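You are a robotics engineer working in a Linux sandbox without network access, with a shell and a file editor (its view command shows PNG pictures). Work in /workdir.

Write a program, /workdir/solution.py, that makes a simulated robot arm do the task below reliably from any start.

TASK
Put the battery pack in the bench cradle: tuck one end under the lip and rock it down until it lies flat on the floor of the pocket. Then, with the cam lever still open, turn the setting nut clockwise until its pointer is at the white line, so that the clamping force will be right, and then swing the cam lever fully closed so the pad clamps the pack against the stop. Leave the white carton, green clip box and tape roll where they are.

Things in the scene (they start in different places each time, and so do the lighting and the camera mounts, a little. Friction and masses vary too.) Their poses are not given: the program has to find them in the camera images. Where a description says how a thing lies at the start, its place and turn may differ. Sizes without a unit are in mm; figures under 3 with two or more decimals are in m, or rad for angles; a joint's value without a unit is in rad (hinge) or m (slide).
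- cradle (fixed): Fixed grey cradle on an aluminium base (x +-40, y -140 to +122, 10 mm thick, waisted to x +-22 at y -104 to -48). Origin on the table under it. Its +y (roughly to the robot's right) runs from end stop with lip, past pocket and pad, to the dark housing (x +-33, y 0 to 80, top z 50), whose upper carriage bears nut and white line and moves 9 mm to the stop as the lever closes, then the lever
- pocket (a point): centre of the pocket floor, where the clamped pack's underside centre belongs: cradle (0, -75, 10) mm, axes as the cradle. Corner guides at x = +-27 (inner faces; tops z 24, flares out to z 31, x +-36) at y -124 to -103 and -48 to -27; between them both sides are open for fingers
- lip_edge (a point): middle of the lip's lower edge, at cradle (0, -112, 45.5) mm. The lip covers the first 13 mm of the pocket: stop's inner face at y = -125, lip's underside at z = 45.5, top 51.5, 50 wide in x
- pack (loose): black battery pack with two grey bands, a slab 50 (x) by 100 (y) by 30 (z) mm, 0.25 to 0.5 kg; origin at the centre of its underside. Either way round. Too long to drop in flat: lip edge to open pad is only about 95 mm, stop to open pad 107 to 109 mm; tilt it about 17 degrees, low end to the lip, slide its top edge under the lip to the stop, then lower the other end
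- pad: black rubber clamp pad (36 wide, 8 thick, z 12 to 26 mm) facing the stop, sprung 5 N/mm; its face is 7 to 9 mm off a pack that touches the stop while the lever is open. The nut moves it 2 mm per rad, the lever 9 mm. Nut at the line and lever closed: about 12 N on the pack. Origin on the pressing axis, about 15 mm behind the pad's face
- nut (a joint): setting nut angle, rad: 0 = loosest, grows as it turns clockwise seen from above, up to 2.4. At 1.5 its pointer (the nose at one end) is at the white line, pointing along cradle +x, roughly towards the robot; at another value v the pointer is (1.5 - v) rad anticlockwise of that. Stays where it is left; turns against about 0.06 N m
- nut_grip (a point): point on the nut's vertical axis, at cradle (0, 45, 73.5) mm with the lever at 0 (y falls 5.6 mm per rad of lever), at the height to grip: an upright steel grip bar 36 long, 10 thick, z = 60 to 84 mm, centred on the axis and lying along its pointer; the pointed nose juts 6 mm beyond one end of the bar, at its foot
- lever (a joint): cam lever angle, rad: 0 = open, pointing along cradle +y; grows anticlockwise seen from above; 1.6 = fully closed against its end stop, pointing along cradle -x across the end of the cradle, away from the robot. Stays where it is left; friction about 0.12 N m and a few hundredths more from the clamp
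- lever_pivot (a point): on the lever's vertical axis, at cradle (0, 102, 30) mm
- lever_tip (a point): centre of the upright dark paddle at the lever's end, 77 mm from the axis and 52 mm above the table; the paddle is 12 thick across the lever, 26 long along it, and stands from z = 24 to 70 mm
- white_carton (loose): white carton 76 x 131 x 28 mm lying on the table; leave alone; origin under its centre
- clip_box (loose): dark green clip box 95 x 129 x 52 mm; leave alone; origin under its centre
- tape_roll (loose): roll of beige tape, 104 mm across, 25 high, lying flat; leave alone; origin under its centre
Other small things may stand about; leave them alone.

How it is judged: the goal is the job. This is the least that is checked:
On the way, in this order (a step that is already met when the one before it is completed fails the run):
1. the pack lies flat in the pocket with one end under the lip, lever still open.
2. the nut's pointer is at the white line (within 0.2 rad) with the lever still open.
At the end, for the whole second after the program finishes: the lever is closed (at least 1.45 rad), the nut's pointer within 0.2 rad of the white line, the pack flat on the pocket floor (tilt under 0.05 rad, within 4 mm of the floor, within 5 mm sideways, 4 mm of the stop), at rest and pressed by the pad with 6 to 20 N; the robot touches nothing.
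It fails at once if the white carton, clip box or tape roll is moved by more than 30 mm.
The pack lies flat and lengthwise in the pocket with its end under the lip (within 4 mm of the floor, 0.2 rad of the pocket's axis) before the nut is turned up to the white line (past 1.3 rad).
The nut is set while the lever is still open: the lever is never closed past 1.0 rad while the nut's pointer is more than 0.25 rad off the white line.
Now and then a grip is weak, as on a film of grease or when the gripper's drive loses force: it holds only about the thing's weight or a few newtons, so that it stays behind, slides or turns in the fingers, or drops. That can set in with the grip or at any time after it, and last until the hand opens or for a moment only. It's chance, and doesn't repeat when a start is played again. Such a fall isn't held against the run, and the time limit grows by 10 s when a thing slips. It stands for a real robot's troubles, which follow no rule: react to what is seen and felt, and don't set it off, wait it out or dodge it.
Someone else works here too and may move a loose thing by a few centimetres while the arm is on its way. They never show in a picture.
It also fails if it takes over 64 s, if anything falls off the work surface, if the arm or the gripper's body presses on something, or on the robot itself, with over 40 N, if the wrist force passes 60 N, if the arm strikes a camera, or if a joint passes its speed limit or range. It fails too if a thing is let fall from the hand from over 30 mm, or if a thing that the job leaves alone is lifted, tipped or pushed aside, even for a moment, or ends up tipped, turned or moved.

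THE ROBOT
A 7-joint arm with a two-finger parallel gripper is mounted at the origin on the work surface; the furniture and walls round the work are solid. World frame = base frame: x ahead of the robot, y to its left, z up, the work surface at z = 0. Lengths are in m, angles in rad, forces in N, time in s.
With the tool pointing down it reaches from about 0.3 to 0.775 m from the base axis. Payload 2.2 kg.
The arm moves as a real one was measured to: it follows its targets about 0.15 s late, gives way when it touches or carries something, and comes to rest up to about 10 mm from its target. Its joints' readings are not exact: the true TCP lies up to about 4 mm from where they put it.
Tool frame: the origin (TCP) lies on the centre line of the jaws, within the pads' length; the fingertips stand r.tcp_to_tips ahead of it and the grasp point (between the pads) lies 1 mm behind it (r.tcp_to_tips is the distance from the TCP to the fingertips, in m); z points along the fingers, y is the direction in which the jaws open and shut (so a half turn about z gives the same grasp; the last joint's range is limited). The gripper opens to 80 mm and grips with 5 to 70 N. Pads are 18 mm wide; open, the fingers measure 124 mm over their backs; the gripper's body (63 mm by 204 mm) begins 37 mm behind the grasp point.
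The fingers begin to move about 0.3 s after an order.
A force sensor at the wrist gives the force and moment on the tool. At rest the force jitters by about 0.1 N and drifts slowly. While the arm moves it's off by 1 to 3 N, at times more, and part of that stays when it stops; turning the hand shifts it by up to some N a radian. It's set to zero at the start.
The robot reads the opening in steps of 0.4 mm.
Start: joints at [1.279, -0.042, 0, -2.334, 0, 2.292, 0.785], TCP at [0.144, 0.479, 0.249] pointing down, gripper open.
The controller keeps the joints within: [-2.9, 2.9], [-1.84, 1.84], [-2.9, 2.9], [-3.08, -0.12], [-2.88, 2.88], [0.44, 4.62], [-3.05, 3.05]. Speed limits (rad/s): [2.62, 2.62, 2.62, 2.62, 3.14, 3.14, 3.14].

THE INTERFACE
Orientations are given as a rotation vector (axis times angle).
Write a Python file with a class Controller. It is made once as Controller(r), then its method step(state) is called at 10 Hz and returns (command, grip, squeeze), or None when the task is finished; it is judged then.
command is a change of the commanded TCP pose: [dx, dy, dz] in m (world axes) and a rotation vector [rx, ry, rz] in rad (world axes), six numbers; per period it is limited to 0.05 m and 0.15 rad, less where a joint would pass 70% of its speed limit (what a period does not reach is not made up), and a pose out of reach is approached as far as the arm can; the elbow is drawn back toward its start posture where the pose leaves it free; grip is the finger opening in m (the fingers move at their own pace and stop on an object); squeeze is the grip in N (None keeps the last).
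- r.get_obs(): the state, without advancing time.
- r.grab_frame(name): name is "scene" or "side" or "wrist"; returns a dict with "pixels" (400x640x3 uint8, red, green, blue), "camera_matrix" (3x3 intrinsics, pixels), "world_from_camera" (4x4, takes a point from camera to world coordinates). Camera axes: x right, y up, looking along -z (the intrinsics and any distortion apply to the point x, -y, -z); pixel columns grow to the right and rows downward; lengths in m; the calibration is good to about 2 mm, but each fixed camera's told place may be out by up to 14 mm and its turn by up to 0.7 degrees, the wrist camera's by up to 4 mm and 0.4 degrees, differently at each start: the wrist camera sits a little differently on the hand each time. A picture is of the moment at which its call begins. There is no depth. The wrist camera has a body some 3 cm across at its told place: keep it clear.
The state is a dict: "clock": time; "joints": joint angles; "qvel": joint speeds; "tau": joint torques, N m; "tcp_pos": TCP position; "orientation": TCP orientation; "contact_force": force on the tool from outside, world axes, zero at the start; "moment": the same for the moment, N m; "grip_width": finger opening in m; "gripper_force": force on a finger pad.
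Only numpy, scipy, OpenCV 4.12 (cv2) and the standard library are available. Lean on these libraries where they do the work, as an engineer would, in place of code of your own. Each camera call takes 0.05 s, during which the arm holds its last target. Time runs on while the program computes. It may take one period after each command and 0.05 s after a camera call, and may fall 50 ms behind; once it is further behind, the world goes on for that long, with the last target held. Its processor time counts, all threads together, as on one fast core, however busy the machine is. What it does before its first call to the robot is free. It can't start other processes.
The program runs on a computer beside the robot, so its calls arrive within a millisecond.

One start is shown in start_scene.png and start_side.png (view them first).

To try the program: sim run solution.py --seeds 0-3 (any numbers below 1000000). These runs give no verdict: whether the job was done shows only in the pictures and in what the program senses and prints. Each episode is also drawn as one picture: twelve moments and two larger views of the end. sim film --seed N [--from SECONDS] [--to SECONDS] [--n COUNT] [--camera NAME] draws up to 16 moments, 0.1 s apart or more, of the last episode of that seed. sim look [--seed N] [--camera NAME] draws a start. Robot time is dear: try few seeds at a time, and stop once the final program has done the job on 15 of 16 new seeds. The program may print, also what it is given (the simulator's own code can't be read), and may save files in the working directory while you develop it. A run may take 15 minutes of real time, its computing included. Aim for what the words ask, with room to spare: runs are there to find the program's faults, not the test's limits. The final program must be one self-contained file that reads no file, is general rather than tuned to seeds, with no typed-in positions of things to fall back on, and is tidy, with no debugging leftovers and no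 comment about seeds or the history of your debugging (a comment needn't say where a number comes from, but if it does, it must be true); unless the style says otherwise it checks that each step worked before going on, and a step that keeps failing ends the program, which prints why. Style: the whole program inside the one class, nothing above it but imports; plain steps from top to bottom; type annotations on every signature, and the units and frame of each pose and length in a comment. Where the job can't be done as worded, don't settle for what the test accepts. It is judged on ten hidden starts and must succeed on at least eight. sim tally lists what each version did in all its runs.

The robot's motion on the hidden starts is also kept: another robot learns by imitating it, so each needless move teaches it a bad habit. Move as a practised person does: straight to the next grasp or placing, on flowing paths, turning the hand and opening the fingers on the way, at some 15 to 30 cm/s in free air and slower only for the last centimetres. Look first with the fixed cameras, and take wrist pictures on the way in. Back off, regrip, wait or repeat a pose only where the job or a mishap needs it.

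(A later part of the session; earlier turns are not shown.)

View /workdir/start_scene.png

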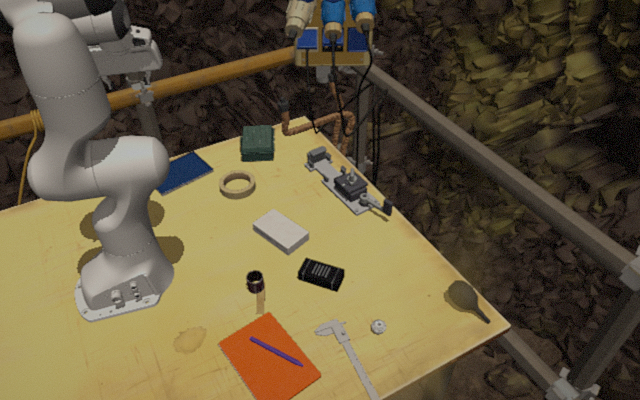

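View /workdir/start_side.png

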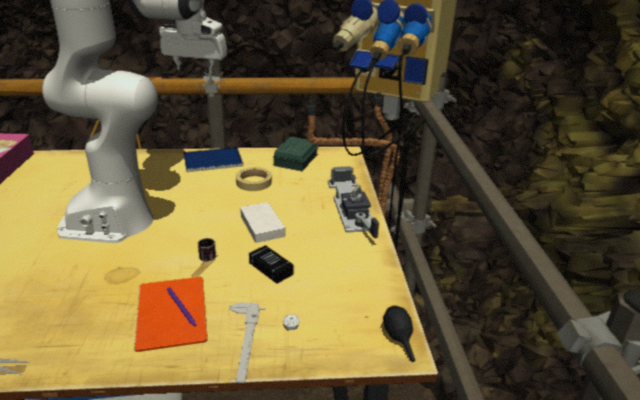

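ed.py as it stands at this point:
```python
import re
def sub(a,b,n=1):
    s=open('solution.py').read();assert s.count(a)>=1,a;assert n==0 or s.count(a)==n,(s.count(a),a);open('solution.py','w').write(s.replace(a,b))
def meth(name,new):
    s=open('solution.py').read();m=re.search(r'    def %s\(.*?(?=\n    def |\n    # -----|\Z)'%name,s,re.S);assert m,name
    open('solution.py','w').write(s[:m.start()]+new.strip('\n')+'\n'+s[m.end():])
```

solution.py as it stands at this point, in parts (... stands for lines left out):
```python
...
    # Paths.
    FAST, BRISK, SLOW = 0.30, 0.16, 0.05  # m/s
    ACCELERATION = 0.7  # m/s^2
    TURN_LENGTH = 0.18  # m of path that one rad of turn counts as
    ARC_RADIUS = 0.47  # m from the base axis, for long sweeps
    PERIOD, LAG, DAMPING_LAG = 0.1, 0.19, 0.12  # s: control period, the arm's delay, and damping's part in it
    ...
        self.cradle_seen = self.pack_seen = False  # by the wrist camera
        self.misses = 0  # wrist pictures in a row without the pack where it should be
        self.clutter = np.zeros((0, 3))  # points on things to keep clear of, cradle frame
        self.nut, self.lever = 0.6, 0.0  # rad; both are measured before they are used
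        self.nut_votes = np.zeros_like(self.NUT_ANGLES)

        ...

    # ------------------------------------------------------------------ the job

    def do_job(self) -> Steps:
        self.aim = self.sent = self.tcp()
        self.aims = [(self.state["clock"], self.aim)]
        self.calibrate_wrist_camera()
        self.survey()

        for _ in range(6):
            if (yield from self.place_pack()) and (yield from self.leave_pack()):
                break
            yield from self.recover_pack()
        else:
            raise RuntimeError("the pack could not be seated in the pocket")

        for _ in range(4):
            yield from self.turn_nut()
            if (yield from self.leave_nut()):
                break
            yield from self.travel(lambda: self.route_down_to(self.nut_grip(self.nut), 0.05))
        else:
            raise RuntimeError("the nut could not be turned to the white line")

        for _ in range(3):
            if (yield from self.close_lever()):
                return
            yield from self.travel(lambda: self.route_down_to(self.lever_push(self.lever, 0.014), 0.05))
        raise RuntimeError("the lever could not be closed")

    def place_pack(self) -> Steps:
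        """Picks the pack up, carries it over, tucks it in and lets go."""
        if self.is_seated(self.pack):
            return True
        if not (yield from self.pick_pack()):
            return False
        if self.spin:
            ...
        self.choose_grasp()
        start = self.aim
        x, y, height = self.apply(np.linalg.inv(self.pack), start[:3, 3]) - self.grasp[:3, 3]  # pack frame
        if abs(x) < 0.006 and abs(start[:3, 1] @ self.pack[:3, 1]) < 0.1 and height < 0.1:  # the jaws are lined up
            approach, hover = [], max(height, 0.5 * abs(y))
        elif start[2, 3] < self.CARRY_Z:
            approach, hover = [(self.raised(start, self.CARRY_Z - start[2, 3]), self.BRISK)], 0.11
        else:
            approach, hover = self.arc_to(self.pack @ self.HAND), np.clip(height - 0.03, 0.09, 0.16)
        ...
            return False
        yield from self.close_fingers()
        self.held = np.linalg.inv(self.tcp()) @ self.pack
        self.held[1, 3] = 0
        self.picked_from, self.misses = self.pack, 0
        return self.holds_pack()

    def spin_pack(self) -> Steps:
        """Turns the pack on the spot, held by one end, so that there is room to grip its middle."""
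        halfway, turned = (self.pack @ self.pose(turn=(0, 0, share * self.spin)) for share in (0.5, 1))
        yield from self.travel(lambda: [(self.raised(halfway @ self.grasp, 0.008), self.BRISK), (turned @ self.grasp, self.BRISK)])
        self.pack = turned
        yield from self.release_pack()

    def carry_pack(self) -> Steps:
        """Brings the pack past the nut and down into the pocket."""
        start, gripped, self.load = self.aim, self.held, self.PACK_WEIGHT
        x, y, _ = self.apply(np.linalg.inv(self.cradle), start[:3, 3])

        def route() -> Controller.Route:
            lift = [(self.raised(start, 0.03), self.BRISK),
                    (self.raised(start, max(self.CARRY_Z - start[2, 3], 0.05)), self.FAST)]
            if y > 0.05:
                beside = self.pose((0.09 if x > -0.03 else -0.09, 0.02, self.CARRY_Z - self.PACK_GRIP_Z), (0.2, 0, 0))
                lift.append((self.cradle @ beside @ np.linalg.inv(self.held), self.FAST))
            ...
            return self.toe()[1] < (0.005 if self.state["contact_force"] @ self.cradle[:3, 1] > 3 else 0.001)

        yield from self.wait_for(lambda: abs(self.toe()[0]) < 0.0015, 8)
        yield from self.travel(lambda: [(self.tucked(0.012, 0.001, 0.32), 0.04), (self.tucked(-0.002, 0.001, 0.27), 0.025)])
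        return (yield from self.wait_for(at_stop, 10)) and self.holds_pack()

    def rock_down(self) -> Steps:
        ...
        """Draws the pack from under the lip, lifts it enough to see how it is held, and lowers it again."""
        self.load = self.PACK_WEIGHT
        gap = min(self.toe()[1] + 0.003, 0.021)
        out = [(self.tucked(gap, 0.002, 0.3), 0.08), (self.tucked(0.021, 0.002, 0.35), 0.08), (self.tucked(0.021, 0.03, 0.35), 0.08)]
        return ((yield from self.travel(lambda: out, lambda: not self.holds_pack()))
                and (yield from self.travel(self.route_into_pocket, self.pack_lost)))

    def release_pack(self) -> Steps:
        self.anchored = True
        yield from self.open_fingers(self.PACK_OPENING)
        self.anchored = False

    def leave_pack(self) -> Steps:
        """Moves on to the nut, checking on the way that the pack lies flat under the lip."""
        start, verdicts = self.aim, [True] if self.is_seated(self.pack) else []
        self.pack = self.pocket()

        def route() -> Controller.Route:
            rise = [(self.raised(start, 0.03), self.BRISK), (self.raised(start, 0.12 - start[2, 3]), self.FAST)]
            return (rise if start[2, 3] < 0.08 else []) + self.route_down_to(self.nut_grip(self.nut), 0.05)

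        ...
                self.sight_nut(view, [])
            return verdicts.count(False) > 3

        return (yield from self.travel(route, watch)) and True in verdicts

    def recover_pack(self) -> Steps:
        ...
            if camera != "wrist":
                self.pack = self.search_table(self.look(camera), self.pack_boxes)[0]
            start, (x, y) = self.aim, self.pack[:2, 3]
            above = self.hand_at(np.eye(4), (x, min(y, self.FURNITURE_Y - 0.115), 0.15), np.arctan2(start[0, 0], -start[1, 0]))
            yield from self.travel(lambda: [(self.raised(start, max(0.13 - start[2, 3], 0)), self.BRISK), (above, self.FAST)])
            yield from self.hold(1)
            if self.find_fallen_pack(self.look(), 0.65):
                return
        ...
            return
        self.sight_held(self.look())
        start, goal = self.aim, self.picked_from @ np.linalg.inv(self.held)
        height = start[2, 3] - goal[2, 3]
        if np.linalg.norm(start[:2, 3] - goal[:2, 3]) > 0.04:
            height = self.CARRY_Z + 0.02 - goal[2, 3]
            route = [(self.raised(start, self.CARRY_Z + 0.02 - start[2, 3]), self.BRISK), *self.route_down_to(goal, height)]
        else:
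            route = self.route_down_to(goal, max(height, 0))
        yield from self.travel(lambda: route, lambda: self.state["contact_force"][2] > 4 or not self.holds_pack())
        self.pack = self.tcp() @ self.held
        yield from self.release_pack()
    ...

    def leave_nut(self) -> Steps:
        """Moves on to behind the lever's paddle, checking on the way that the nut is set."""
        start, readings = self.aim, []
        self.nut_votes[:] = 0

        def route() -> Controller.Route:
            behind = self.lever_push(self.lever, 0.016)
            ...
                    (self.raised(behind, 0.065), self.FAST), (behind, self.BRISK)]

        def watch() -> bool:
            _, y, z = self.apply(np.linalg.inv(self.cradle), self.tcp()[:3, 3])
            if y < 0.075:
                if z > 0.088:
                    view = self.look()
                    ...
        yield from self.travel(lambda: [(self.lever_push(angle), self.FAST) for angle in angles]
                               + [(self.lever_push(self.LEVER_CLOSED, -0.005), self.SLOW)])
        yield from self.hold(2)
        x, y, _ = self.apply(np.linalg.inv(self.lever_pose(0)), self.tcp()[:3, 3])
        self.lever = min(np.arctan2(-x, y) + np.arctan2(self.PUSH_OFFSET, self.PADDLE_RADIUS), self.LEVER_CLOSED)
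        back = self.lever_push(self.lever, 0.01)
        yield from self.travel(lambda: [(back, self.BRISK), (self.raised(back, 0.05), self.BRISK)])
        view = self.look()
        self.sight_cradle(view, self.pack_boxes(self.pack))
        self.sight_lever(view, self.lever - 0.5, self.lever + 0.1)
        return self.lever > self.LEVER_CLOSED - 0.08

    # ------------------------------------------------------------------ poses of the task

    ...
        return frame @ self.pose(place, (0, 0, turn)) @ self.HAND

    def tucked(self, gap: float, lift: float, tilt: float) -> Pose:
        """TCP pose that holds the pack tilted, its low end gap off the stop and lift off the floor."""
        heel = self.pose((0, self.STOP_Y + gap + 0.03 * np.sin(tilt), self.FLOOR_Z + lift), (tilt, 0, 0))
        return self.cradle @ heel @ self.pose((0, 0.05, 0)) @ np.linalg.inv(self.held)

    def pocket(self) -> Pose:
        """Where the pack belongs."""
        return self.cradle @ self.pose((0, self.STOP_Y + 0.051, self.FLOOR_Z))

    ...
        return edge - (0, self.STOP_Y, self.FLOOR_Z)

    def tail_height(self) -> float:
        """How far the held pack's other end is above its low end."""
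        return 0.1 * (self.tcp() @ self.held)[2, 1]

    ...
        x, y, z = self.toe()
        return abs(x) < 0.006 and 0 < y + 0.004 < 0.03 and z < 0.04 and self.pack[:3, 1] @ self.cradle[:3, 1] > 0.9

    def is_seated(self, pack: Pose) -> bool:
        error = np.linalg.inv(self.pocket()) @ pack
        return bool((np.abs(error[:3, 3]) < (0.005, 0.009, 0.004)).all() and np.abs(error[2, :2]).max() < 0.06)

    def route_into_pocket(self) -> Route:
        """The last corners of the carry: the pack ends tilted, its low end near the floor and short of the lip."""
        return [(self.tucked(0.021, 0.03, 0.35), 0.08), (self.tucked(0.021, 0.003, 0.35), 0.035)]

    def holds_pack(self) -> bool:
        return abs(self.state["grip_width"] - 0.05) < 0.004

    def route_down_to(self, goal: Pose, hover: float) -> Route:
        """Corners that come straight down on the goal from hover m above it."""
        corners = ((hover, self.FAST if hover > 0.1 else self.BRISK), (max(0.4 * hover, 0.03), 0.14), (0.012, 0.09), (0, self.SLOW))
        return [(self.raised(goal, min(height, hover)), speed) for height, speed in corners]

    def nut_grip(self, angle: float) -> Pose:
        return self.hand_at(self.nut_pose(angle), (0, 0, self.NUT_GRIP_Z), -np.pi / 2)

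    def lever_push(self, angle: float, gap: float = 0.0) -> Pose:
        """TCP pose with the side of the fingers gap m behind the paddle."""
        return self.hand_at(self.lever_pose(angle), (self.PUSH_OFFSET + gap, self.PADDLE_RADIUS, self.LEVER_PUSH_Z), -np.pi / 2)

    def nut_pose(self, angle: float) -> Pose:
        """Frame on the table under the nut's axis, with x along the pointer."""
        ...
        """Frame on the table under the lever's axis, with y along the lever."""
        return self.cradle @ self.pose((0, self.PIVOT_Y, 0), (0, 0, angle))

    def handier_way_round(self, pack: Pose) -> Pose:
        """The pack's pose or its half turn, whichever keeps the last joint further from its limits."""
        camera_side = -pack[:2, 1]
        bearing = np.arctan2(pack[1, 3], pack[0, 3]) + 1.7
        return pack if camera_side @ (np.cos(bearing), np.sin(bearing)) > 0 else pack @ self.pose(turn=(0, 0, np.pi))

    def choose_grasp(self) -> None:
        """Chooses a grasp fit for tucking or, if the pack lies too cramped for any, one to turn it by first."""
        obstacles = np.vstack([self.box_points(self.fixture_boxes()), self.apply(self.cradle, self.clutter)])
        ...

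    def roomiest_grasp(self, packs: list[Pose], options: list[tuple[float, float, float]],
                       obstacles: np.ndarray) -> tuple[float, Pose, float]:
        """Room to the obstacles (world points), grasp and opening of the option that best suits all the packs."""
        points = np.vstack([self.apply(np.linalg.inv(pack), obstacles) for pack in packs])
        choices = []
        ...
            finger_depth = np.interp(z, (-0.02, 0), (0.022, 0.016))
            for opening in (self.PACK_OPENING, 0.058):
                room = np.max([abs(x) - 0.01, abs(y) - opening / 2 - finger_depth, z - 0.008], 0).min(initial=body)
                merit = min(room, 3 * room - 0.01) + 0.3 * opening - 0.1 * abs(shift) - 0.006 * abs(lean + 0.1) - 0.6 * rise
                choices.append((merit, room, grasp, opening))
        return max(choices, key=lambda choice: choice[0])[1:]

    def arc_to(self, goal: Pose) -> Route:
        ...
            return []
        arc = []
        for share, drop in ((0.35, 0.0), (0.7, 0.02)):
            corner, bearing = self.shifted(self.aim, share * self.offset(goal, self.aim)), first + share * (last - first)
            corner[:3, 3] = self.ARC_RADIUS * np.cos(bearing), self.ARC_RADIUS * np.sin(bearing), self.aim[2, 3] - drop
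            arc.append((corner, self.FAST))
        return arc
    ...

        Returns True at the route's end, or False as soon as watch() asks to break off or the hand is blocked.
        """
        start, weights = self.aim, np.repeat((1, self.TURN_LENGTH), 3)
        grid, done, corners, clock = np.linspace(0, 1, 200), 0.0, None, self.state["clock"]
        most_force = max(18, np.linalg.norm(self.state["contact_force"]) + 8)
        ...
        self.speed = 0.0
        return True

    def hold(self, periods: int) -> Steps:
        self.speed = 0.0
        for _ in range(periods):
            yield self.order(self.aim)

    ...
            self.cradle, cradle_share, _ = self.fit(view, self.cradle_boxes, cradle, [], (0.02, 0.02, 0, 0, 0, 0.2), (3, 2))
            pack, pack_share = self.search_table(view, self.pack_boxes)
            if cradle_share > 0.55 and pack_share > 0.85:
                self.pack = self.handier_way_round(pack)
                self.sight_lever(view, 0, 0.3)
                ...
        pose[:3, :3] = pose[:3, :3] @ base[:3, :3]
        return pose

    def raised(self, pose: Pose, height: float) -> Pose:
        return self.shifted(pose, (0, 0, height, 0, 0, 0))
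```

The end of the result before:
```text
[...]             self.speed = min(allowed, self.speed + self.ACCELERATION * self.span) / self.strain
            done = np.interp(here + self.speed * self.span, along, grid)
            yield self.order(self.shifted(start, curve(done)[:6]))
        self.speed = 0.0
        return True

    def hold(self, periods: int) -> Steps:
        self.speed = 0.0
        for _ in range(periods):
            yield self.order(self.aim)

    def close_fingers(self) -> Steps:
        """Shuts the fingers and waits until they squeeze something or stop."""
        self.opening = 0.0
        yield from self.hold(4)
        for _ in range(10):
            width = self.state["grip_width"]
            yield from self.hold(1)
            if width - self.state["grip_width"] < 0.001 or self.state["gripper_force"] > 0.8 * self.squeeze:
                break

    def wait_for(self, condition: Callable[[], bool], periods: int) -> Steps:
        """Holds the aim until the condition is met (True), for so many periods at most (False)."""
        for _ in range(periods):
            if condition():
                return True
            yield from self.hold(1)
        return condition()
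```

```bash
cd /workdir && cat > e16.py <<'E'
from ed import *
sub("self.nut, self.lever = 0.6, 0.0  # rad; both are measured before they are used","self.nut = self.lever = 0.0  # rad, the joints' angles")
meth('do_job','''
    def do_job(self) -> Steps:
        self.aim = self.sent = self.tcp()
        self.aims = [(self.state["clock"], self.aim)]
        self.calibrate_wrist_camera()
        self.survey()

        for attempt in range(6):
            if attempt:
                yield from self.recover_pack()
            if (yield from self.place_pack()) and (yield from self.leave_pack()):
                break
        else:
            raise RuntimeError("the pack could not be seated in the pocket")

        for attempt in range(4):
            if attempt:
                yield from self.return_to(self.nut_grip(self.nut), self.NUT_OPENING)
            yield from self.turn_nut()
            if (yield from self.leave_nut()):
                break
        else:
            raise RuntimeError("the nut could not be turned to the white line")

        for attempt in range(3):
            if attempt:
                yield from self.return_to(self.lever_push(self.lever, 0.014), 0.0)
            if (yield from self.close_lever()):
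                break
        else:
            raise RuntimeError("the lever could not be closed")
''')
sub('''        """Picks the pack up, carries it over, tucks it in and lets go."""''','''        """Picks the pack up, carries it over, tucks it in and lets go; False if it needs a new grip."""''')
sub("""        if abs(x) < 0.006 and abs(start[:3, 1] @ self.pack[:3, 1]) < 0.1 and height < 0.1:  # the jaws are lined up
""","""        if abs(x) < 0.006 and height < 0.1 and start[:3, 1] @ self.pack[:3, 0] < -0.995:  # the jaws are lined up
""")
sub("""        self.held[1, 3] = 0
""","""        self.held[1, 3] = 0  # the jaws centre it
""")
sub("""        yield from self.travel(lambda: [(self.raised(halfway @ self.grasp, 0.008), self.BRISK), (turned @ self.grasp, self.BRISK)])
""","""        route = [(self.raised(halfway @ self.grasp, 0.008), self.BRISK), (turned @ self.grasp, self.BRISK)]
        yield from self.travel(lambda: route)
""")
sub("""        x, y, _ = self.apply(np.linalg.inv(self.cradle), start[:3, 3])
""","""        x, y, _ = self.apply(np.linalg.inv(self.cradle), start[:3, 3])  # cradle frame
""")
sub("""        yield from self.travel(lambda: [(self.tucked(0.012, 0.001, 0.32), 0.04), (self.tucked(-0.002, 0.001, 0.27), 0.025)])
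""","""        route = [(self.tucked(0.012, 0.001, 0.32), 0.04), (self.tucked(-0.002, 0.001, 0.27), 0.025)]
        yield from self.travel(lambda: route)
""")
sub("""        out = [(self.tucked(gap, 0.002, 0.3), 0.08), (self.tucked(0.021, 0.002, 0.35), 0.08), (self.tucked(0.021, 0.03, 0.35), 0.08)]
""","""        out = [(self.tucked(*place), 0.08) for place in ((gap, 0.002, 0.3), (0.021, 0.002, 0.35), (0.021, 0.03, 0.35))]
""")
sub("""    def release_pack(self) -> Steps:
""","""    def release_pack(self) -> Steps:
        \"\"\"Lets go of the pack where it rests.\"\"\"
""")
sub("""checking on the way that the pack lies flat under the lip.""","""checking on the way that the pack lies flat under the lip and how the nut stands.""")
sub("return (yield from self.travel(route, watch)) and True in verdicts","return (yield from self.travel(route, watch)) and True in verdicts and self.nut_votes.any()")
sub("""            above = self.hand_at(np.eye(4), (x, min(y, self.FURNITURE_Y - 0.115), 0.15), np.arctan2(start[0, 0], -start[1, 0]))
            yield from self.travel(lambda: [(self.raised(start, max(0.13 - start[2, 3], 0)), self.BRISK), (above, self.FAST)])
""","""            heading = np.arctan2(start[0, 0], -start[1, 0])
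            above = self.hand_at(np.eye(4), (x, min(y, self.FURNITURE_Y - 0.115), 0.15), heading)
            yield from self.travel(lambda: [(self.at_least(start, 0.13), self.BRISK), (above, self.FAST)])
""")
sub("""        height = start[2, 3] - goal[2, 3]
        if np.linalg.norm(start[:2, 3] - goal[:2, 3]) > 0.04:
            height = self.CARRY_Z + 0.02 - goal[2, 3]
            route = [(self.raised(start, self.CARRY_Z + 0.02 - start[2, 3]), self.BRISK), *self.route_down_to(goal, height)]
        else:
            route = self.route_down_to(goal, max(height, 0))
""","""        far = np.linalg.norm(start[:2, 3] - goal[:2, 3]) > 0.04
        top = self.at_least(start, self.CARRY_Z + 0.02 if far else goal[2, 3])
        route = [(top, self.BRISK), *self.route_down_to(goal, top[2, 3] - goal[2, 3])]
""")
sub("[(self.raised(start, self.CARRY_Z - start[2, 3]), self.BRISK)], 0.11","[(self.at_least(start, self.CARRY_Z), self.BRISK)], 0.11")
sub("""            lift = [(self.raised(start, 0.03), self.BRISK),
                    (self.raised(start, max(self.CARRY_Z - start[2, 3], 0.05)), self.FAST)]
""","""            lift = [(self.raised(start, 0.03), self.BRISK),
                    (self.at_least(self.raised(start, 0.05), self.CARRY_Z), self.FAST)]
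""")
sub("(self.raised(start, 0.12 - start[2, 3]), self.FAST)","(self.at_least(start, self.CARRY_Z), self.FAST)")
sub("""        start, readings = self.aim, []
        self.nut_votes[:] = 0
""","""        start, readings = self.aim, []
        self.nut, self.nut_votes[:] = self.NUT_SET, 0
""")
sub("""            _, y, z = self.apply(np.linalg.inv(self.cradle), self.tcp()[:3, 3])
""","""            _, y, z = self.apply(np.linalg.inv(self.cradle), self.tcp()[:3, 3])  # cradle frame
""")
sub("""        x, y, _ = self.apply(np.linalg.inv(self.lever_pose(0)), self.tcp()[:3, 3])
""","""        felt = np.linalg.norm(self.state["contact_force"]) > 2.5
        x, y, _ = self.apply(np.linalg.inv(self.lever_pose(0)), self.tcp()[:3, 3])  # from the lever's axis
""")
sub("""        self.sight_lever(view, self.lever - 0.5, self.lever + 0.1)
        return self.lever > self.LEVER_CLOSED - 0.08
""","""        seen = self.sight_lever(view, self.lever - 0.5, self.lever + 0.1)
        if not seen and not felt:
            self.sight_lever(view, 0, self.lever + 0.1)
        return (seen or felt) and self.lever > self.LEVER_CLOSED - 0.08

    def return_to(self, goal: Pose, opening: float) -> Steps:
        \"\"\"Goes back over the cradle and down to a TCP pose for another try, with the fingers opening m apart.\"\"\"
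        self.opening = opening
        route = [(self.at_least(self.aim, self.CARRY_Z), self.BRISK), *self.route_down_to(goal, 0.05)]
        if not (yield from self.travel(lambda: route)):
            raise RuntimeError("the hand is blocked on its way back to the cradle")
""")
sub("""its low end gap off the stop and lift off the floor.""","""its low end gap m off the stop and lift m off the floor.""")
sub('''"""Where the pack belongs."""''','''"""The pose where the pack belongs."""''')
sub('''"""How far the held pack's other end is above its low end."""''','''"""How many m the held pack's other end is above its low end."""''')
sub("""    def is_seated(self, pack: Pose) -> bool:
        error = np.linalg.inv(self.pocket()) @ pack
""","""    def is_seated(self, pack: Pose) -> bool:
        \"\"\"Whether a pack at this pose lies flat on the pocket's floor.\"\"\"
        error = np.linalg.inv(self.pocket()) @ pack  # pocket frame
""")
sub("""    def holds_pack(self) -> bool:
""","""    def holds_pack(self) -> bool:
        \"\"\"Whether the jaws stand at the pack's width.\"\"\"
""")
sub("""        corners = ((hover, self.FAST if hover > 0.1 else self.BRISK), (max(0.4 * hover, 0.03), 0.14), (0.012, 0.09), (0, self.SLOW))
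        return [(self.raised(goal, min(height, hover)), speed) for height, speed in corners]
""","""        heights = np.minimum((hover, max(0.4 * hover, 0.03), 0.012, 0), hover)
        speeds = (self.FAST if hover > 0.1 else self.BRISK, 0.14, 0.09, self.SLOW)
        return [(self.raised(goal, height), speed) for height, speed in zip(heights, speeds)]
""")
sub("""    def nut_grip(self, angle: float) -> Pose:
""","""    def nut_grip(self, angle: float) -> Pose:
        \"\"\"TCP pose with the jaws across the bar of the nut at this angle.\"\"\"
""")
sub("""        return self.hand_at(self.lever_pose(angle), (self.PUSH_OFFSET + gap, self.PADDLE_RADIUS, self.LEVER_PUSH_Z), -np.pi / 2)
""","""        place = self.PUSH_OFFSET + gap, self.PADDLE_RADIUS, self.LEVER_PUSH_Z  # lever frame
        return self.hand_at(self.lever_pose(angle), place, -np.pi / 2)
""")
meth('handier_way_round','''
    def handier_way_round(self, pack: Pose) -> Pose:
        """The pack's pose or its half turn: the one that keeps the last joint off its limits and needs less turning."""
        bearing = np.arctan2(pack[1, 3], pack[0, 3]) + 1.7
        camera_side = (np.cos(bearing), np.sin(bearing), 0) + 0.25 * self.aim[:3, 0]
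        return pack if pack[:3, 1] @ camera_side < 0 else pack @ self.pose(turn=(0, 0, np.pi))
''')
sub("""                merit = min(room, 3 * room - 0.01) + 0.3 * opening - 0.1 * abs(shift) - 0.006 * abs(lean + 0.1) - 0.6 * rise
                choices.append((merit, room, grasp, opening))
""","""                cost = 0.1 * abs(shift) + 0.006 * abs(lean + 0.1) + 0.6 * rise - 0.3 * opening
                choices.append((min(room, 3 * room - 0.01) - cost, room, grasp, opening))
""")
sub("""Room to the obstacles (world points), grasp and opening of the option that best suits all the packs.""",
"""Of the options for grasp_at, the one that best suits all these poses of the pack.

        Returns its room to the obstacle points (m, counted up to 8 mm), its grasp (pack frame) and its opening (m).
        """)
sub("""            corner, bearing = self.shifted(self.aim, share * self.offset(goal, self.aim)), first + share * (last - first)
""","""            corner = self.shifted(self.aim, share * self.offset(goal, self.aim))
            bearing = first + share * (last - first)
""")
s=open('solution.py').read()
a=s.index("        start, weights = self.aim, np.repeat((1, self.TURN_LENGTH), 3)");b=s.index("    def hold(self")
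s=s[:a]+'''        start, done, corners, clock = self.aim, 0.0, None, self.state["clock"]
        most_force = max(18, np.linalg.norm(self.state["contact_force"]) + 8)
        while done < 1:
            if np.linalg.norm(self.state["contact_force"]) > most_force:
                self.aim, self.speed = self.tcp(), 0.0
                return False
            if watch():
                return False
            now = self.r.get_obs()["clock"]
            self.span, clock = np.clip(now - clock, self.PERIOD, 0.16), now

            # The corners are world offsets from the start; they glide to wherever the route now puts them.
            poses, speeds = zip(*route())
            wanted = np.array([self.offset(pose, start) for pose in (start, *poses)])
            glide = 0.12 * self.span / self.PATH_WEIGHTS / self.strain ** 3
            corners = wanted if corners is None else corners + np.clip(wanted - corners, -glide, glide)
            degree = min(2, len(poses))
            knots = np.r_[[0] * degree, np.linspace(0, 1, len(corners) - degree + 1), [1] * degree]
            curve = BSpline(knots, np.c_[corners, (speeds[0], *speeds)], degree)

            done = self.advance(curve, done)
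            yield self.order(self.shifted(start, curve(done)[:6]))
        self.speed = 0.0
        return True

    def advance(self, curve: BSpline, done: float) -> float:
        """The curve's parameter one period on, at a speed that the joints allow and that can be braked in time."""
        grid = np.linspace(0, 1, 200)
        points = curve(grid)
        moves = np.diff(points[:, :6], axis=0)
        lengths = np.linalg.norm(moves * self.PATH_WEIGHTS, axis=1) + 1e-9
        along = np.r_[0, np.cumsum(lengths)]
        periods = np.maximum(np.linalg.norm(moves[:, 3:], axis=1) / 0.125,
                             np.abs(self.joint_moves(moves) / self.JOINT_STEPS).max(1) / 0.85)
        limits = np.r_[np.minimum(points[:-1, 6], lengths / (periods * self.span + 1e-9)), 1]
        limits = np.minimum(limits, 0.025 + 4 * (along[-1] - along))
        here = np.interp(done, grid, along)
        ahead = np.maximum(along - here - self.speed * self.span / 2, 0)
        allowed = np.sqrt(limits ** 2 + 2 * self.ACCELERATION * ahead)[along >= here].min()
        self.speed = min(allowed, self.speed + self.ACCELERATION * self.span) / self.strain
        return np.interp(here + self.speed * self.span, along, grid)

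'''+s[b:]
open('solution.py','w').write(s)
sub("    TURN_LENGTH = 0.18  # m of path that one rad of turn counts as","    PATH_WEIGHTS = np.repeat((1, 0.18), 3)  # m of path per m of shift and per rad of turn")
sub("""    def hold(self, periods: int) -> Steps:
""","""    def hold(self, periods: int) -> Steps:
        \"\"\"Keeps the aim for so many periods.\"\"\"
""")
sub("""    def raised(self, pose: Pose, height: float) -> Pose:
        return self.shifted(pose, (0, 0, height, 0, 0, 0))""","""    def raised(self, pose: Pose, height: float) -> Pose:
        \"\"\"The pose moved up by height m.\"\"\"
        return self.shifted(pose, (0, 0, height, 0, 0, 0))

    def at_least(self, pose: Pose, height: float) -> Pose:
        \"\"\"The pose, raised if need be to height m above the table.\"\"\"
        return self.raised(pose, max(height - pose[2, 3], 0))""")
E
python3 e16.py; awk 'length>120{print FNR": "$0}' solution.py; sed -n '/def open_fingers/,/def fit(/p' solution.py
```

```text
668:             self.cradle, cradle_share, _ = self.fit(view, self.cradle_boxes, cradle, [], (0.02, 0.02, 0, 0, 0, 0.2), (3, 2))
688:         known = self.first_hit(view.pose[:3, 3], plan[peaks], carton + self.fixture_boxes() + self.pack_boxes(self.pack))[0] >= 0
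695:         guess = self.search(view, model, self.pose((0.47, -0.1, 0)), [], np.arange(16) * np.pi / 16, (0.27, 0.42), 0.004)
712:             pack, share, count = self.fit(view, self.pack_boxes, guess, others, (0.01, 0.01, 0.015, 0.3, 0.3, 0.2), (20, 12, 6, 3))
755:         return self.misses > 1 or not self.holds_pack() or grip[2, 3] > 0.032 or abs(self.offset(grip, self.grasp)[3]) > 0.2
760:         pack, share, count = self.fit(view, self.pack_boxes, self.pocket(), others, (0.002, 0.003, 0.003, 0.05, 0.03, 0.02), step=0.002)
777:         """Updates the nut's angle: each picture votes for the angles at which the bar's top stands out as an even strip."""
778:         rim = self.apply(self.nut_pose(0), [(0.016 * np.cos(a), 0.016 * np.sin(a), 0.084) for a in np.arange(12) * np.pi / 6])
804:         lever = self.search(view, self.lever_boxes, self.lever_pose(0), others, np.arange(low, high, 0.05), (0.002, 0.002), 0.002)
862:         return self.boxes(tcp, [(-10, 10, y - 1, y + 16, -10, 8, 0, self.MASK), (-10, 10, -y - 16, 1 - y, -10, 8, 0, self.MASK),
863:                                 (-12, 12, y - 1, y + 26, -45, -9, 0, self.MASK), (-12, 12, -y - 26, 1 - y, -45, -9, 0, self.MASK)])
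868:         rows = [(-9.9, 9.9, y, y + 9, -13, 4.9, 0.3, self.BLACK), (-9.9, 9.9, y + 8.5, y + 14, -13, 4.9, 0.3, self.METAL),
882:         tcp, pose = self.pose(state["tcp_pos"], state["orientation"]), frame["world_from_camera"] @ np.diag([1, -1, -1, 1])
885:         return SimpleNamespace(rgb=rgb, looks=looks, matrix=frame["camera_matrix"], pose=pose, tcp=tcp, opening=state["grip_width"])
914:         """World points on the boxes' unhidden outline, its outward normals in the picture, and the change of look across it."""
    def open_fingers(self, opening: float) -> Steps:
        """Opens the fingers and waits until they are clear of what they held."""
        self.opening, clear = opening, min(self.state["grip_width"] + 0.004, opening - 0.001)
        yield from self.hold(3)
        self.load = 0.0
        yield from self.wait_for(lambda: self.state["grip_width"] > clear, 8)

    def order(self, aim: Pose) -> Order:
        """One period's command: the aim, plus offsets that make the arm follow it within a millimetre or two."""
        tcp, joints = self.tcp(), self.state["joints"]
        jacobian = self.jacobian(joints)
        inverse = np.linalg.pinv(jacobian)
        force = self.state["contact_force"] + (0, 0, self.load)
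        pressing = force * max(0, 1 - 4 / (np.linalg.norm(force) + 1e-9))
        yielding = np.r_[pressing / 2000, 0, 0, 0]

        # Feed forward how far the arm gives under joint friction, damping and the load.
        give = jacobian @ np.linalg.inv(np.diag(self.JOINT_STIFFNESS) + jacobian.T * self.TOOL_STIFFNESS @ jacobian)
        elbow_drift = -0.2 * joints[2] * (np.eye(7) - inverse @ jacobian)[2]
        to_go = inverse @ (self.offset(aim, tcp) + yielding) + elbow_drift
        pace = self.offset(aim, self.aim) / self.span
        torques = (0.92 * self.JOINT_FRICTION * np.tanh(to_go / 0.0025) + self.JOINT_DAMPING * (inverse @ pace)
                   + jacobian.T @ (self.TOOL_DAMPING * pace) + jacobian[2] * self.load)
        lead = give @ torques - self.DAMPING_LAG * pace

        # Feed back the error that remains at low speed; in contact, yield to the force instead.
        times, aims = zip(*self.aims)
        behind = np.array([self.offset(pose, tcp) for pose in aims])
        error = np.array([np.interp(self.state["clock"] - self.LAG, times, column) for column in behind.T])
        free = not (self.anchored or pressing.any())
        error = error if free else yielding
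        small, calm = np.clip(error, -self.USUAL_ERROR, self.USUAL_ERROR), 1 / (1 + (self.speed / 0.07) ** 2)
        self.trim += 0.25 * calm * small - 0.09 * (1 - calm) * self.trim

        # An unusual error or trim stands for motion that the robot was sent but dropped.
        excess = free * 0.3 * (self.trim - np.clip(self.trim, -self.USUAL_TRIM, self.USUAL_TRIM))
        self.trim -= excess
        self.sent = self.shifted(self.sent, 0.3 * (small - error) - excess)

        wanted = self.offset(self.shifted(aim, lead + self.trim + 0.2 * calm * small), self.sent)
        self.strain = max(1, np.linalg.norm(wanted[:3]) / 0.05, np.linalg.norm(wanted[3:]) / 0.15,
                          np.abs(self.joint_moves(wanted) / self.JOINT_STEPS).max())
        command = wanted / self.strain
        self.aim, self.sent = aim, self.shifted(self.sent, command)
        self.aims = self.aims[-3:] + [(self.r.get_obs()["clock"] + self.PERIOD, self.shifted(aim, command - wanted))]
        return command, self.opening, self.squeeze

    def joint_moves(self, moves: np.ndarray) -> np.ndarray:
        """The joint turns for small TCP moves (world shift and rotation vector), where the arm is about to be."""
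        return moves @ np.linalg.pinv(self.jacobian(self.state["joints"] + self.LAG * self.state["qvel"])).T

    def jacobian(self, joints: np.ndarray) -> np.ndarray:
        """The TCP's world velocity and turn rate per joint speed (6x7)."""
        link, axes, origins = np.eye(4), [], []
        for (along, twist, rise), angle in zip(self.LINKS, joints):
            link = link @ self.pose((along, 0, 0), (twist * np.pi / 2, 0, 0)) @ self.pose((0, 0, rise), (0, 0, angle))
            axes.append(link[:3, 2])
            origins.append(link[:3, 3])
        return np.hstack([np.cross(axes, self.apply(link, (0, 0, self.WRIST_TO_TCP)) - origins), axes]).T

    # ------------------------------------------------------------------ finding things

    def calibrate_wrist_camera(self) -> None:
        """Finds where the camera really sits on the hand, from the open fingertips in its picture."""
        view = self.look()
        seen, share, _ = self.fit(view, lambda tcp: self.fingertip_boxes(tcp, view.opening), view.tcp, [],
                                  (0.004, 0.004, 0.004, 0, 0, 0), (24, 12, 4, 3), 0.0007)
        self.mount, self.lens = np.linalg.inv(view.tcp) @ view.pose, view.matrix
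        if share > 0.6:
            self.camera_error = (np.linalg.inv(view.tcp) @ seen)[:3, 3]

    def survey(self) -> None:
        """Finds the cradle, its lever, the pack and what stands round it with a fixed camera."""
        for camera in ("scene", "side"):
            view = self.look(camera)
            cradle = self.search(view, self.cradle_boxes, self.pose((0.52, 0, 0), (0, 0, np.pi)), [],
                                 np.linspace(-0.6, 0.6, 11), (0.22, 0.26), 0.004)
            self.cradle, cradle_share, _ = self.fit(view, self.cradle_boxes, cradle, [], (0.02, 0.02, 0, 0, 0, 0.2), (3, 2))
            pack, pack_share = self.search_table(view, self.pack_boxes)
            if cradle_share > 0.55 and pack_share > 0.85:
                self.pack = self.handier_way_round(pack)
                self.sight_lever(view, 0, 0.3)
                self.find_clutter(view)
                return
        raise RuntimeError("the fixed cameras do not show both the cradle and the pack")

    def find_clutter(self, view: SimpleNamespace) -> None:
        """Finds the carton and any small things near the pack; these are taken to be as tall as they are wide."""
        carton = self.carton_boxes(self.search_table(view, self.carton_boxes)[0])
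        cell = 0.003
        span = np.arange(-0.21, 0.21, cell)
        plan = np.stack(np.meshgrid(span, span, 0.02), -1)[:, :, 0] + self.pack[:3, 3]
        looks = cv2.remap(view.looks, self.project(view, plan).astype(np.float32), None, cv2.INTER_LINEAR)
        not_table = (looks[..., 1] < 0.45) | (looks[..., 0] < np.percentile(looks[..., 0], 70) - 0.65)
        radii = cell * (ndimage.distance_transform_edt(not_table) - 1)
        peaks = (radii == ndimage.maximum_filter(radii, 11)) & (radii > 0.008) & (radii < 0.033)
        peaks &= np.linalg.norm(plan - self.pack[:3, 3], axis=2) < 0.17
        known = self.first_hit(view.pose[:3, 3], plan[peaks], carton + self.fixture_boxes() + self.pack_boxes(self.pack))[0] >= 0
        ball = np.vstack([self.EDGES / np.sqrt(2), np.eye(3), -np.eye(3)])
        balls = [(x, y, radius) + radius * ball for (x, y, _), radius in zip(plan[peaks][~known], radii[peaks][~known])]
        self.clutter = self.apply(np.linalg.inv(self.cradle), np.vstack([self.box_points(carton), *balls]))

    def search_table(self, view: SimpleNamespace, model: Model) -> tuple[Pose, float]:
        """A slab lying anywhere in front of the arm: its pose, and the share of its outline that was found."""
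        guess = self.search(view, model, self.pose((0.47, -0.1, 0)), [], np.arange(16) * np.pi / 16, (0.27, 0.42), 0.004)
        return self.fit(view, model, guess, [], (0.02, 0.02, 0, 0, 0, 0.2), (3, 2))[:2]

    def find_fallen_pack(self, view: SimpleNamespace, least_share: float) -> bool:
        """Finds the pack at or near its last known place, lying flat or propped up on something."""
        def guesses() -> Iterator[Controller.Pose]:
            yield self.pack
            for height in (0, 0.02):
                flat = self.search(view, self.pack_boxes, self.pose((*self.pack[:2, 3], height)), [],
                                   np.arange(16) * np.pi / 16, (0.12, 0.12), 0.003)
                for tilt in ((0, 0, 0), (0.3, 0, 0), (-0.3, 0, 0), (0, 0.4, 0), (0, -0.4, 0)):
                    yield flat @ self.pose(turn=tilt)

        others = self.finger_boxes(view.tcp, view.opening) + self.fixture_boxes()
        solid = self.box_points(self.fixture_boxes())
        best_share, best = 0.0, self.pack
        for guess in guesses():
            pack, share, count = self.fit(view, self.pack_boxes, guess, others, (0.01, 0.01, 0.015, 0.3, 0.3, 0.2), (20, 12, 6, 3))
            inside = np.abs(self.apply(np.linalg.inv(pack), solid) - (0, 0, 0.015)) < (0.021, 0.046, 0.011)
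            share -= 0.2 * (inside.all(1).any() or pack[2, 3] < -0.005)  # it cannot be in the cradle or the table
            if count > 40 and share > best_share:
                best_share, best = share, pack
            if best_share > 0.93:
                break
        if best_share < least_share or best[2, 2] < 0.75:
            return False
        self.pack, self.pack_seen = self.handier_way_round(best), True
        return True

    def sight_pack(self, view: SimpleNamespace) -> bool:
        """Updates the pose of the pack at rest, and looks round for it if it has moved."""
        others = self.finger_boxes(view.tcp, view.opening) + self.fixture_boxes()
        tilt = 0.04 if self.pack[2, 3] > 0.005 else 0  # it can only be tilted if it is propped up
        sigma = (0.01, 0.01, 0.0015, tilt, tilt, 0.1)
        pack, share, count = self.fit(view, self.pack_boxes, self.pack, others, sigma)
        if share < 0.8 or not self.pack_seen:
            pack = self.search(view, self.pack_boxes, self.pack, [], np.linspace(-0.45, 0.45, 7), (0.07, 0.07), 0.003)
            pack, share, count = self.fit(view, self.pack_boxes, pack, others, sigma)
        if share < 0.7 or count < 30:
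            return False
        self.pack, self.pack_seen = pack, True
        return True

    def sight_held(self, view: SimpleNamespace) -> None:
        """Updates the pose of the pack in the fingers."""
        others = self.finger_boxes(view.tcp, view.opening) + self.cradle_boxes(self.cradle)[3:5]
        pack, share, count = self.fit(view, self.pack_boxes, view.tcp @ self.held, others,
                                      (0.0005, 0.003, 0.003, 0.05, 0.0005, 0.005), (16, 5, 3), 0.002)
        self.misses = 0 if share > 0.6 else self.misses + 1
        if share > 0.7 and count > 60:
            self.pack, self.held = pack, np.linalg.inv(view.tcp) @ pack

    def pack_lost(self) -> bool:
        """Takes a picture on the carry; True if the pack is gone or no longer held well enough to tuck."""
        view = self.look()
        self.sight_held(view)
        boxes = self.pack_boxes(view.tcp @ self.held)
        self.sight_cradle(view, boxes)
        self.sight_nut(view, boxes)
        grip = np.linalg.inv(self.held)  # pack frame
        return self.misses > 1 or not self.holds_pack() or grip[2, 3] > 0.032 or abs(self.offset(grip, self.grasp)[3]) > 0.2

    def sight_seated(self, view: SimpleNamespace) -> bool:
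        """Whether the pack is seen lying flat on the pocket's floor with its end under the lip."""
        others = self.finger_boxes(view.tcp, view.opening) + self.cradle_boxes(self.cradle)
        pack, share, count = self.fit(view, self.pack_boxes, self.pocket(), others, (0.002, 0.003, 0.003, 0.05, 0.03, 0.02), step=0.002)
        return share > 0.6 and count > 30 and self.is_seated(pack)

    def sight_cradle(self, view: SimpleNamespace, pack: list[Box]) -> bool:
        """Updates the cradle's pose."""
        others = self.finger_boxes(view.tcp, view.opening) + pack + self.nut_boxes(self.nut_pose(self.nut))
        cradle, sigma = self.cradle, (0.002, 0.002, 0.002, 0, 0, 0.01)
        if not self.cradle_seen:
            cradle = self.search(view, self.cradle_boxes, cradle, others, [0], (0.045, 0.045), 0.003)
            sigma = (0.01, 0.01, 0.002, 0, 0, 0.05)
        cradle, share, count = self.fit(view, self.cradle_boxes, cradle, others, sigma, step=0.004)
        if share < 0.6 or count < (30 if self.cradle_seen else 80):
            return False
        self.cradle, self.cradle_seen = cradle, True
        return True

    def sight_nut(self, view: SimpleNamespace, pack: list[Box]) -> None:
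        """Updates the nut's angle: each picture votes for the angles at which the bar's top stands out as an even strip."""
        rim = self.apply(self.nut_pose(0), [(0.016 * np.cos(a), 0.016 * np.sin(a), 0.084) for a in np.arange(12) * np.pi / 6])
        hidden = self.first_hit(view.pose[:3, 3], rim, self.finger_boxes(view.tcp, view.opening) + pack)[0] >= 0
        if not self.cradle_seen or np.mean(self.in_picture(view, rim) & ~hidden) < 0.8:
            return
        # Four lines along the bar, nut frame: two on its top and one just off each edge.
        lines = [(x, y, 0.084) for y in (0.0015, -0.0015, 0.0075, -0.0075) for x in np.linspace(-0.014, 0.014, 12)]
        pixels = self.project(view, np.array([self.apply(self.nut_pose(angle), lines) for angle in self.NUT_ANGLES]))
        shade = cv2.remap(view.looks, pixels.astype(np.float32), None, cv2.INTER_LINEAR)[..., 0].reshape(-1, 4, 12)
        steps = np.clip(shade[:, :2] - shade[:, 2:], -0.3, 0.3)
        uneven = 4 * np.abs(np.diff(shade[:, :2])).mean((1, 2)) + np.abs(shade[:, 0] - shade[:, 1]).mean(1)
        self.nut_votes += np.maximum(steps, -0.5 * steps).mean(2).sum(1) - uneven
        self.nut = self.NUT_ANGLES[self.nut_votes.argmax()]

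    def refine_nut(self, view: SimpleNamespace) -> bool:
        """Sharpens the nut's angle by fitting the bar's outline."""
        others = self.finger_boxes(view.tcp, view.opening) + self.cradle_boxes(self.cradle)
        nut, share, count = self.fit(view, self.nut_boxes, self.nut_pose(self.nut), others,
                                     (0.001, 0.001, 0, 0, 0, 0.2), (12, 6, 3), 0.0015)
        if share < 0.7 or count < 12:
            return False
        self.nut = self.NUT_SET - self.offset(nut, self.cradle)[5]
        return True

    def sight_lever(self, view: SimpleNamespace, low: float, high: float) -> bool:
        """Updates the lever's angle."""
        others = self.finger_boxes(view.tcp, view.opening) + self.cradle_boxes(self.cradle)
        lever = self.search(view, self.lever_boxes, self.lever_pose(0), others, np.arange(low, high, 0.05), (0.002, 0.002), 0.002)
        lever, share, count = self.fit(view, self.lever_boxes, lever, others, (0.001, 0.001, 0, 0, 0, 0.1), step=0.002)
        if share < 0.5 or count < 20:
            return False
        self.lever = self.offset(lever, self.cradle)[5]
        return True

    # ------------------------------------------------------------------ models

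    def boxes(self, frame: Pose, rows: Sequence[Sequence[float]]) -> list[Box]:
        """Boxes from rows of x, y and z limits in the frame (mm), edge radius (mm) and finish."""
        table = np.array(rows, float)
        low, high = table[:, 0:6:2] / 1000, table[:, 1:6:2] / 1000
        centres = np.tile(frame, (len(table), 1, 1))
        centres[:, :3, 3] = self.apply(frame, (low + high) / 2)
        return list(zip(centres, (high - low) / 2, table[:, 6] / 1000, table[:, 7].astype(int)))

    def box_points(self, boxes: list[Box]) -> np.ndarray:
        """World points spread over the upper halves of the boxes."""
        grid = np.stack(np.meshgrid(np.linspace(-1, 1, 7), np.linspace(-1, 1, 9), (0, 1)), -1).reshape(-1, 3)
        return np.vstack([self.apply(frame, grid * half) for frame, half, _, _ in boxes])

    def cradle_boxes(self, frame: Pose) -> list[Box]:
        slide = 5.6 * self.lever
        return self.boxes(frame, [
            (-40, 40, -140, -104, 0, 10, 1, self.METAL),  # base
            (-22, 22, -106, -46, 0, 10, 1, self.METAL),
            (-40, 40, -48, 122, 0, 10, 1, self.METAL),
            (-31, 31, -137, -125, 9, 47.5, 1.5, self.GREY),  # stop
            (-25, 25, -137, -112, 45.5, 51.5, 1.5, self.GREY),  # lip
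            (-27.5, 27.5, 0.5, 80, 9, 39, 2, self.DARK),  # housing
            (-33, 33, 10 - slide, 76 - slide, 39, 50, 2, self.DARK),  # carriage
            (27, 36, -124, -103, 9, 31, 0, self.MASK),  # guides
            (-36, -27, -124, -103, 9, 31, 0, self.MASK),
            (27, 36, -48, -27, 9, 31, 0, self.MASK),
            (-36, -27, -48, -27, 9, 31, 0, self.MASK),
            (-18, 18, -19, 0, 12, 26, 0, self.MASK),  # pad
            (-13, 13, 89, 115, 9, 40, 0, self.MASK)])  # lever's hub

    def nut_boxes(self, frame: Pose) -> list[Box]:
        return self.boxes(frame, [(-18, 18, -5, 5, 60, 84, 2.5, self.METAL), (-16, 24, -14, 14, 50, 62, 0, self.MASK)])

    def lever_boxes(self, frame: Pose) -> list[Box]:
        return self.boxes(frame, [(-5.5, 5.5, 14, 66, 25.5, 36.5, 5, self.GREY), (-6, 6, 64, 90, 24, 70, 3, self.DARK)])

    def fixture_boxes(self) -> list[Box]:
        return (self.cradle_boxes(self.cradle) + self.nut_boxes(self.nut_pose(self.nut))
                + self.lever_boxes(self.lever_pose(self.lever)))

    def pack_boxes(self, frame: Pose) -> list[Box]:
        return self.boxes(frame, [(-25, 25, -50, 50, 0, 30, 2, self.BLACK)])

    def carton_boxes(self, frame: Pose) -> list[Box]:
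        return self.boxes(frame, [(-38, 38, -65.5, 65.5, 0, 28, 1, self.METAL)])

    def finger_boxes(self, tcp: Pose, opening: float) -> list[Box]:
        """What the fingers hide from the wrist camera."""
        y = opening * 500
        return self.boxes(tcp, [(-10, 10, y - 1, y + 16, -10, 8, 0, self.MASK), (-10, 10, -y - 16, 1 - y, -10, 8, 0, self.MASK),
                                (-12, 12, y - 1, y + 26, -45, -9, 0, self.MASK), (-12, 12, -y - 26, 1 - y, -45, -9, 0, self.MASK)])

    def fingertip_boxes(self, tcp: Pose, opening: float) -> list[Box]:
        """Each fingertip as it shows in the picture: rubber, metal back, and masks on the uneven parts."""
        y = opening * 500
        rows = [(-9.9, 9.9, y, y + 9, -13, 4.9, 0.3, self.BLACK), (-9.9, 9.9, y + 8.5, y + 14, -13, 4.9, 0.3, self.METAL),
                (-12, 11, y - 3, y + 2, -45, 6, 0, self.MASK), (-11, 10.1, y, y + 26, -45, -12, 0, self.MASK)]
        return self.boxes(tcp, rows + [(*row[:2], -row[3], -row[2], *row[4:]) for row in rows])

    # ------------------------------------------------------------------ fitting models to pictures

    def look(self, camera: str = "wrist") -> SimpleNamespace:
        """A picture with its camera pose (x right, y down, z ahead) and the hand's pose at that moment."""
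        state = self.r.get_obs()
        frame = self.r.grab_frame(camera)
        rgb = cv2.GaussianBlur(frame["pixels"].astype(np.float32), (5, 5), 0.7)
        red, green, blue = cv2.split(rgb)
        bright = cv2.max(red, green) + 12
        looks = cv2.merge([cv2.log(bright) / 1.5, np.clip((cv2.min(red, green) - blue) / bright / 0.35, 0, 1)])
        tcp, pose = self.pose(state["tcp_pos"], state["orientation"]), frame["world_from_camera"] @ np.diag([1, -1, -1, 1])
        if camera == "wrist":
            pose[:3, 3] -= tcp[:3, :3] @ self.camera_error
        return SimpleNamespace(rgb=rgb, looks=looks, matrix=frame["camera_matrix"], pose=pose, tcp=tcp, opening=state["grip_width"])

    def project(self, view: SimpleNamespace, points: np.ndarray) -> np.ndarray:
        """Pixels of world points."""
        rays = (points - view.pose[:3, 3]) @ view.pose[:3, :3] @ view.matrix.T
        return rays[..., :2] / np.maximum(rays[..., 2:], 1e-3)

    def in_picture(self, view: SimpleNamespace, points: np.ndarray) -> np.ndarray:
        pixels = self.project(view, points)
        return ((pixels > 3) & (pixels < (636, 396))).all(-1)

    def in_sight(self, frame: Pose, points: Sequence[Any]) -> bool:
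        """Whether a wrist picture taken now would hold these points of a frame."""
        view = SimpleNamespace(pose=self.tcp() @ self.mount, matrix=self.lens)
        return bool(self.in_picture(view, self.apply(frame, points)).all())

    def first_hit(self, eye: np.ndarray, points: np.ndarray, boxes: list[Box]) -> tuple[np.ndarray, np.ndarray]:
        """The first box on the ray to each world point (-1: none), and its distance over the point's."""
        frames, half, radius, _ = map(np.array, zip(*boxes))
        axes = frames[:, :3, :3].transpose(2, 0, 1)
        start = (axes * (eye - frames[:, :3, 3])).sum(2, keepdims=True)
        slowness = 1 / (axes @ (points - eye).T + 1e-12)
        middle, spread = -start * slowness, (half.T - 0.3 * radius)[..., None] * np.abs(slowness)
        near, far = (middle - spread).max(0), (middle + spread).min(0)
        near[(near > far) | (far < 0)] = np.inf
        return np.where(np.isfinite(near.min(0)), near.argmin(0), -1), near.min(0)

    def outline(self, view: SimpleNamespace, boxes: list[Box], others: list[Box],
                step: float) -> tuple[np.ndarray, np.ndarray, np.ndarray]:
        """World points on the boxes' unhidden outline, its outward normals in the picture, and the change of look across it."""
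        eye = view.pose[:3, 3]
        frames, half, radius, finish = map(np.array, zip(*boxes))
        core = half - radius[:, None]
        local_eye = np.einsum("bij,bi->bj", frames[:, :3, :3], eye - frames[:, :3, 3])
        one_face_shows = (self.EDGES * local_eye[:, None] > core[:, None]).sum(2) == 1
        box, edge = np.nonzero(one_face_shows & (finish != self.MASK)[:, None])
        counts = (2 * core[box, edge // 4] / step).astype(int) + 1
        spread = np.concatenate([(2 * np.arange(n) + 1) / n - 1 for n in counts])
        box, edge = np.repeat(box, counts), np.repeat(edge, counts)
        along = np.eye(3)[edge // 4]
        points = (self.EDGES[edge] + along * spread[:, None]) * core[box]
        out = np.cross(along, local_eye[box] - points)
        out *= (np.sign((out * self.EDGES[edge]).sum(1)) / np.linalg.norm(out, axis=1))[:, None]
        points, out, along = (np.einsum("nij,nj->ni", frames[box, :3, :3], v) for v in (points, out, along))
        points += frames[box, :3, 3] + radius[box, None] * out

        finishes = np.array([b[3] for b in boxes + others] + [self.TABLE])
        inside, _ = self.first_hit(eye, points - 0.0015 * out, boxes + others)
        outside, depth = self.first_hit(eye, points + 0.0015 * out, boxes + others)
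        change = self.LOOKS[finishes[outside]] - self.LOOKS[finish[box]]
        keep = (inside == box) & (depth > 0.97) & (finishes[outside] != self.MASK) & change.any(1)
        points, out, along, change = points[keep], out[keep], along[keep], change[keep]

        pixels = self.project(view, points)
        normals = (self.project(view, points + 1e-4 * along) - pixels)[:, ::-1] * (1, -1)
        normals *= np.sign(((self.project(view, points + 1e-4 * out) - pixels) * normals).sum(1))[:, None]
        return points, *(v / (np.linalg.norm(v, axis=1, keepdims=True) + 1e-12) for v in (normals, change))

    def search(self, view: SimpleNamespace, model: Model, guess: Pose, others: list[Box],
               turns: Sequence[float], span: tuple[float, float], cell: float) -> Pose:
        """The best match among turns about z and shifts of up to span in world x and y, on a grid of cell m."""
        eye, boxes = view.pose[:3, 3], model(guess)
        radius = max(np.linalg.norm(b[0][:2, 3] - guess[:2, 3]) + np.linalg.norm(b[1]) for b in boxes)
        border, reach = int((radius + 0.05) / cell), np.rint(np.array(span) / cell).astype(int)
        level = boxes[0][0][2, 3] + 0.01
        focal = (eye[2] - level) / cell
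        centre = reach + border - (guess[:2, 3] - eye[:2]) * (1, -1) / cell
        plan = SimpleNamespace(pose=self.pose(eye, (np.pi, 0, 0)),
                               matrix=np.array([[focal, 0, centre[0]], [0, focal, centre[1]], [0, 0, 1]]))
        warp = plan.matrix @ plan.pose[:3, :3].T @ view.pose[:3, :3] @ np.linalg.inv(view.matrix)
        looks = cv2.warpPerspective(view.looks, warp, tuple(2 * (reach + border) + 1), borderMode=cv2.BORDER_REPLICATE)
        looks = cv2.GaussianBlur(looks, (0, 0), 1.0)
        slopes = np.array([*cv2.split(cv2.Sobel(looks, -1, 1, 0)), *cv2.split(cv2.Sobel(looks, -1, 0, 1))])
        slopes /= np.sqrt((slopes ** 2).sum(0) + 0.4)
        shifts = np.lib.stride_tricks.sliding_window_view(slopes, tuple(2 * reach[::-1] + 1), (1, 2))

        best_score, best = -np.inf, guess
        for turn in turns:
            pose = self.shifted(guess, (0, 0, 0, 0, 0, turn))
            points, normals, change = self.outline(plan, model(pose), others, min(3 * cell, radius / 8))
            cells = np.clip(np.rint(self.project(plan, points)).astype(int) - reach, 0, 2 * border)
            weights = (normals[:, :, None] * change[:, None]).reshape(-1, 4).astype(np.float32) / (len(points) + 5)
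            score = np.zeros(shifts.shape[3:], np.float32)
            for (u, v), weight in zip(cells, weights):
                score += np.einsum("c,cij->ij", weight, shifts[:, v, u])
            _, top, _, (u, v) = cv2.minMaxLoc(score)
            if top > best_score:
                best_score, best = top, pose
                best[:2, 3] += (u - reach[0]) * cell, (reach[1] - v) * cell
        return best

    def fit(self, view: SimpleNamespace, model: Model, guess: Pose, others: list[Box], sigma: Sequence[float],
```

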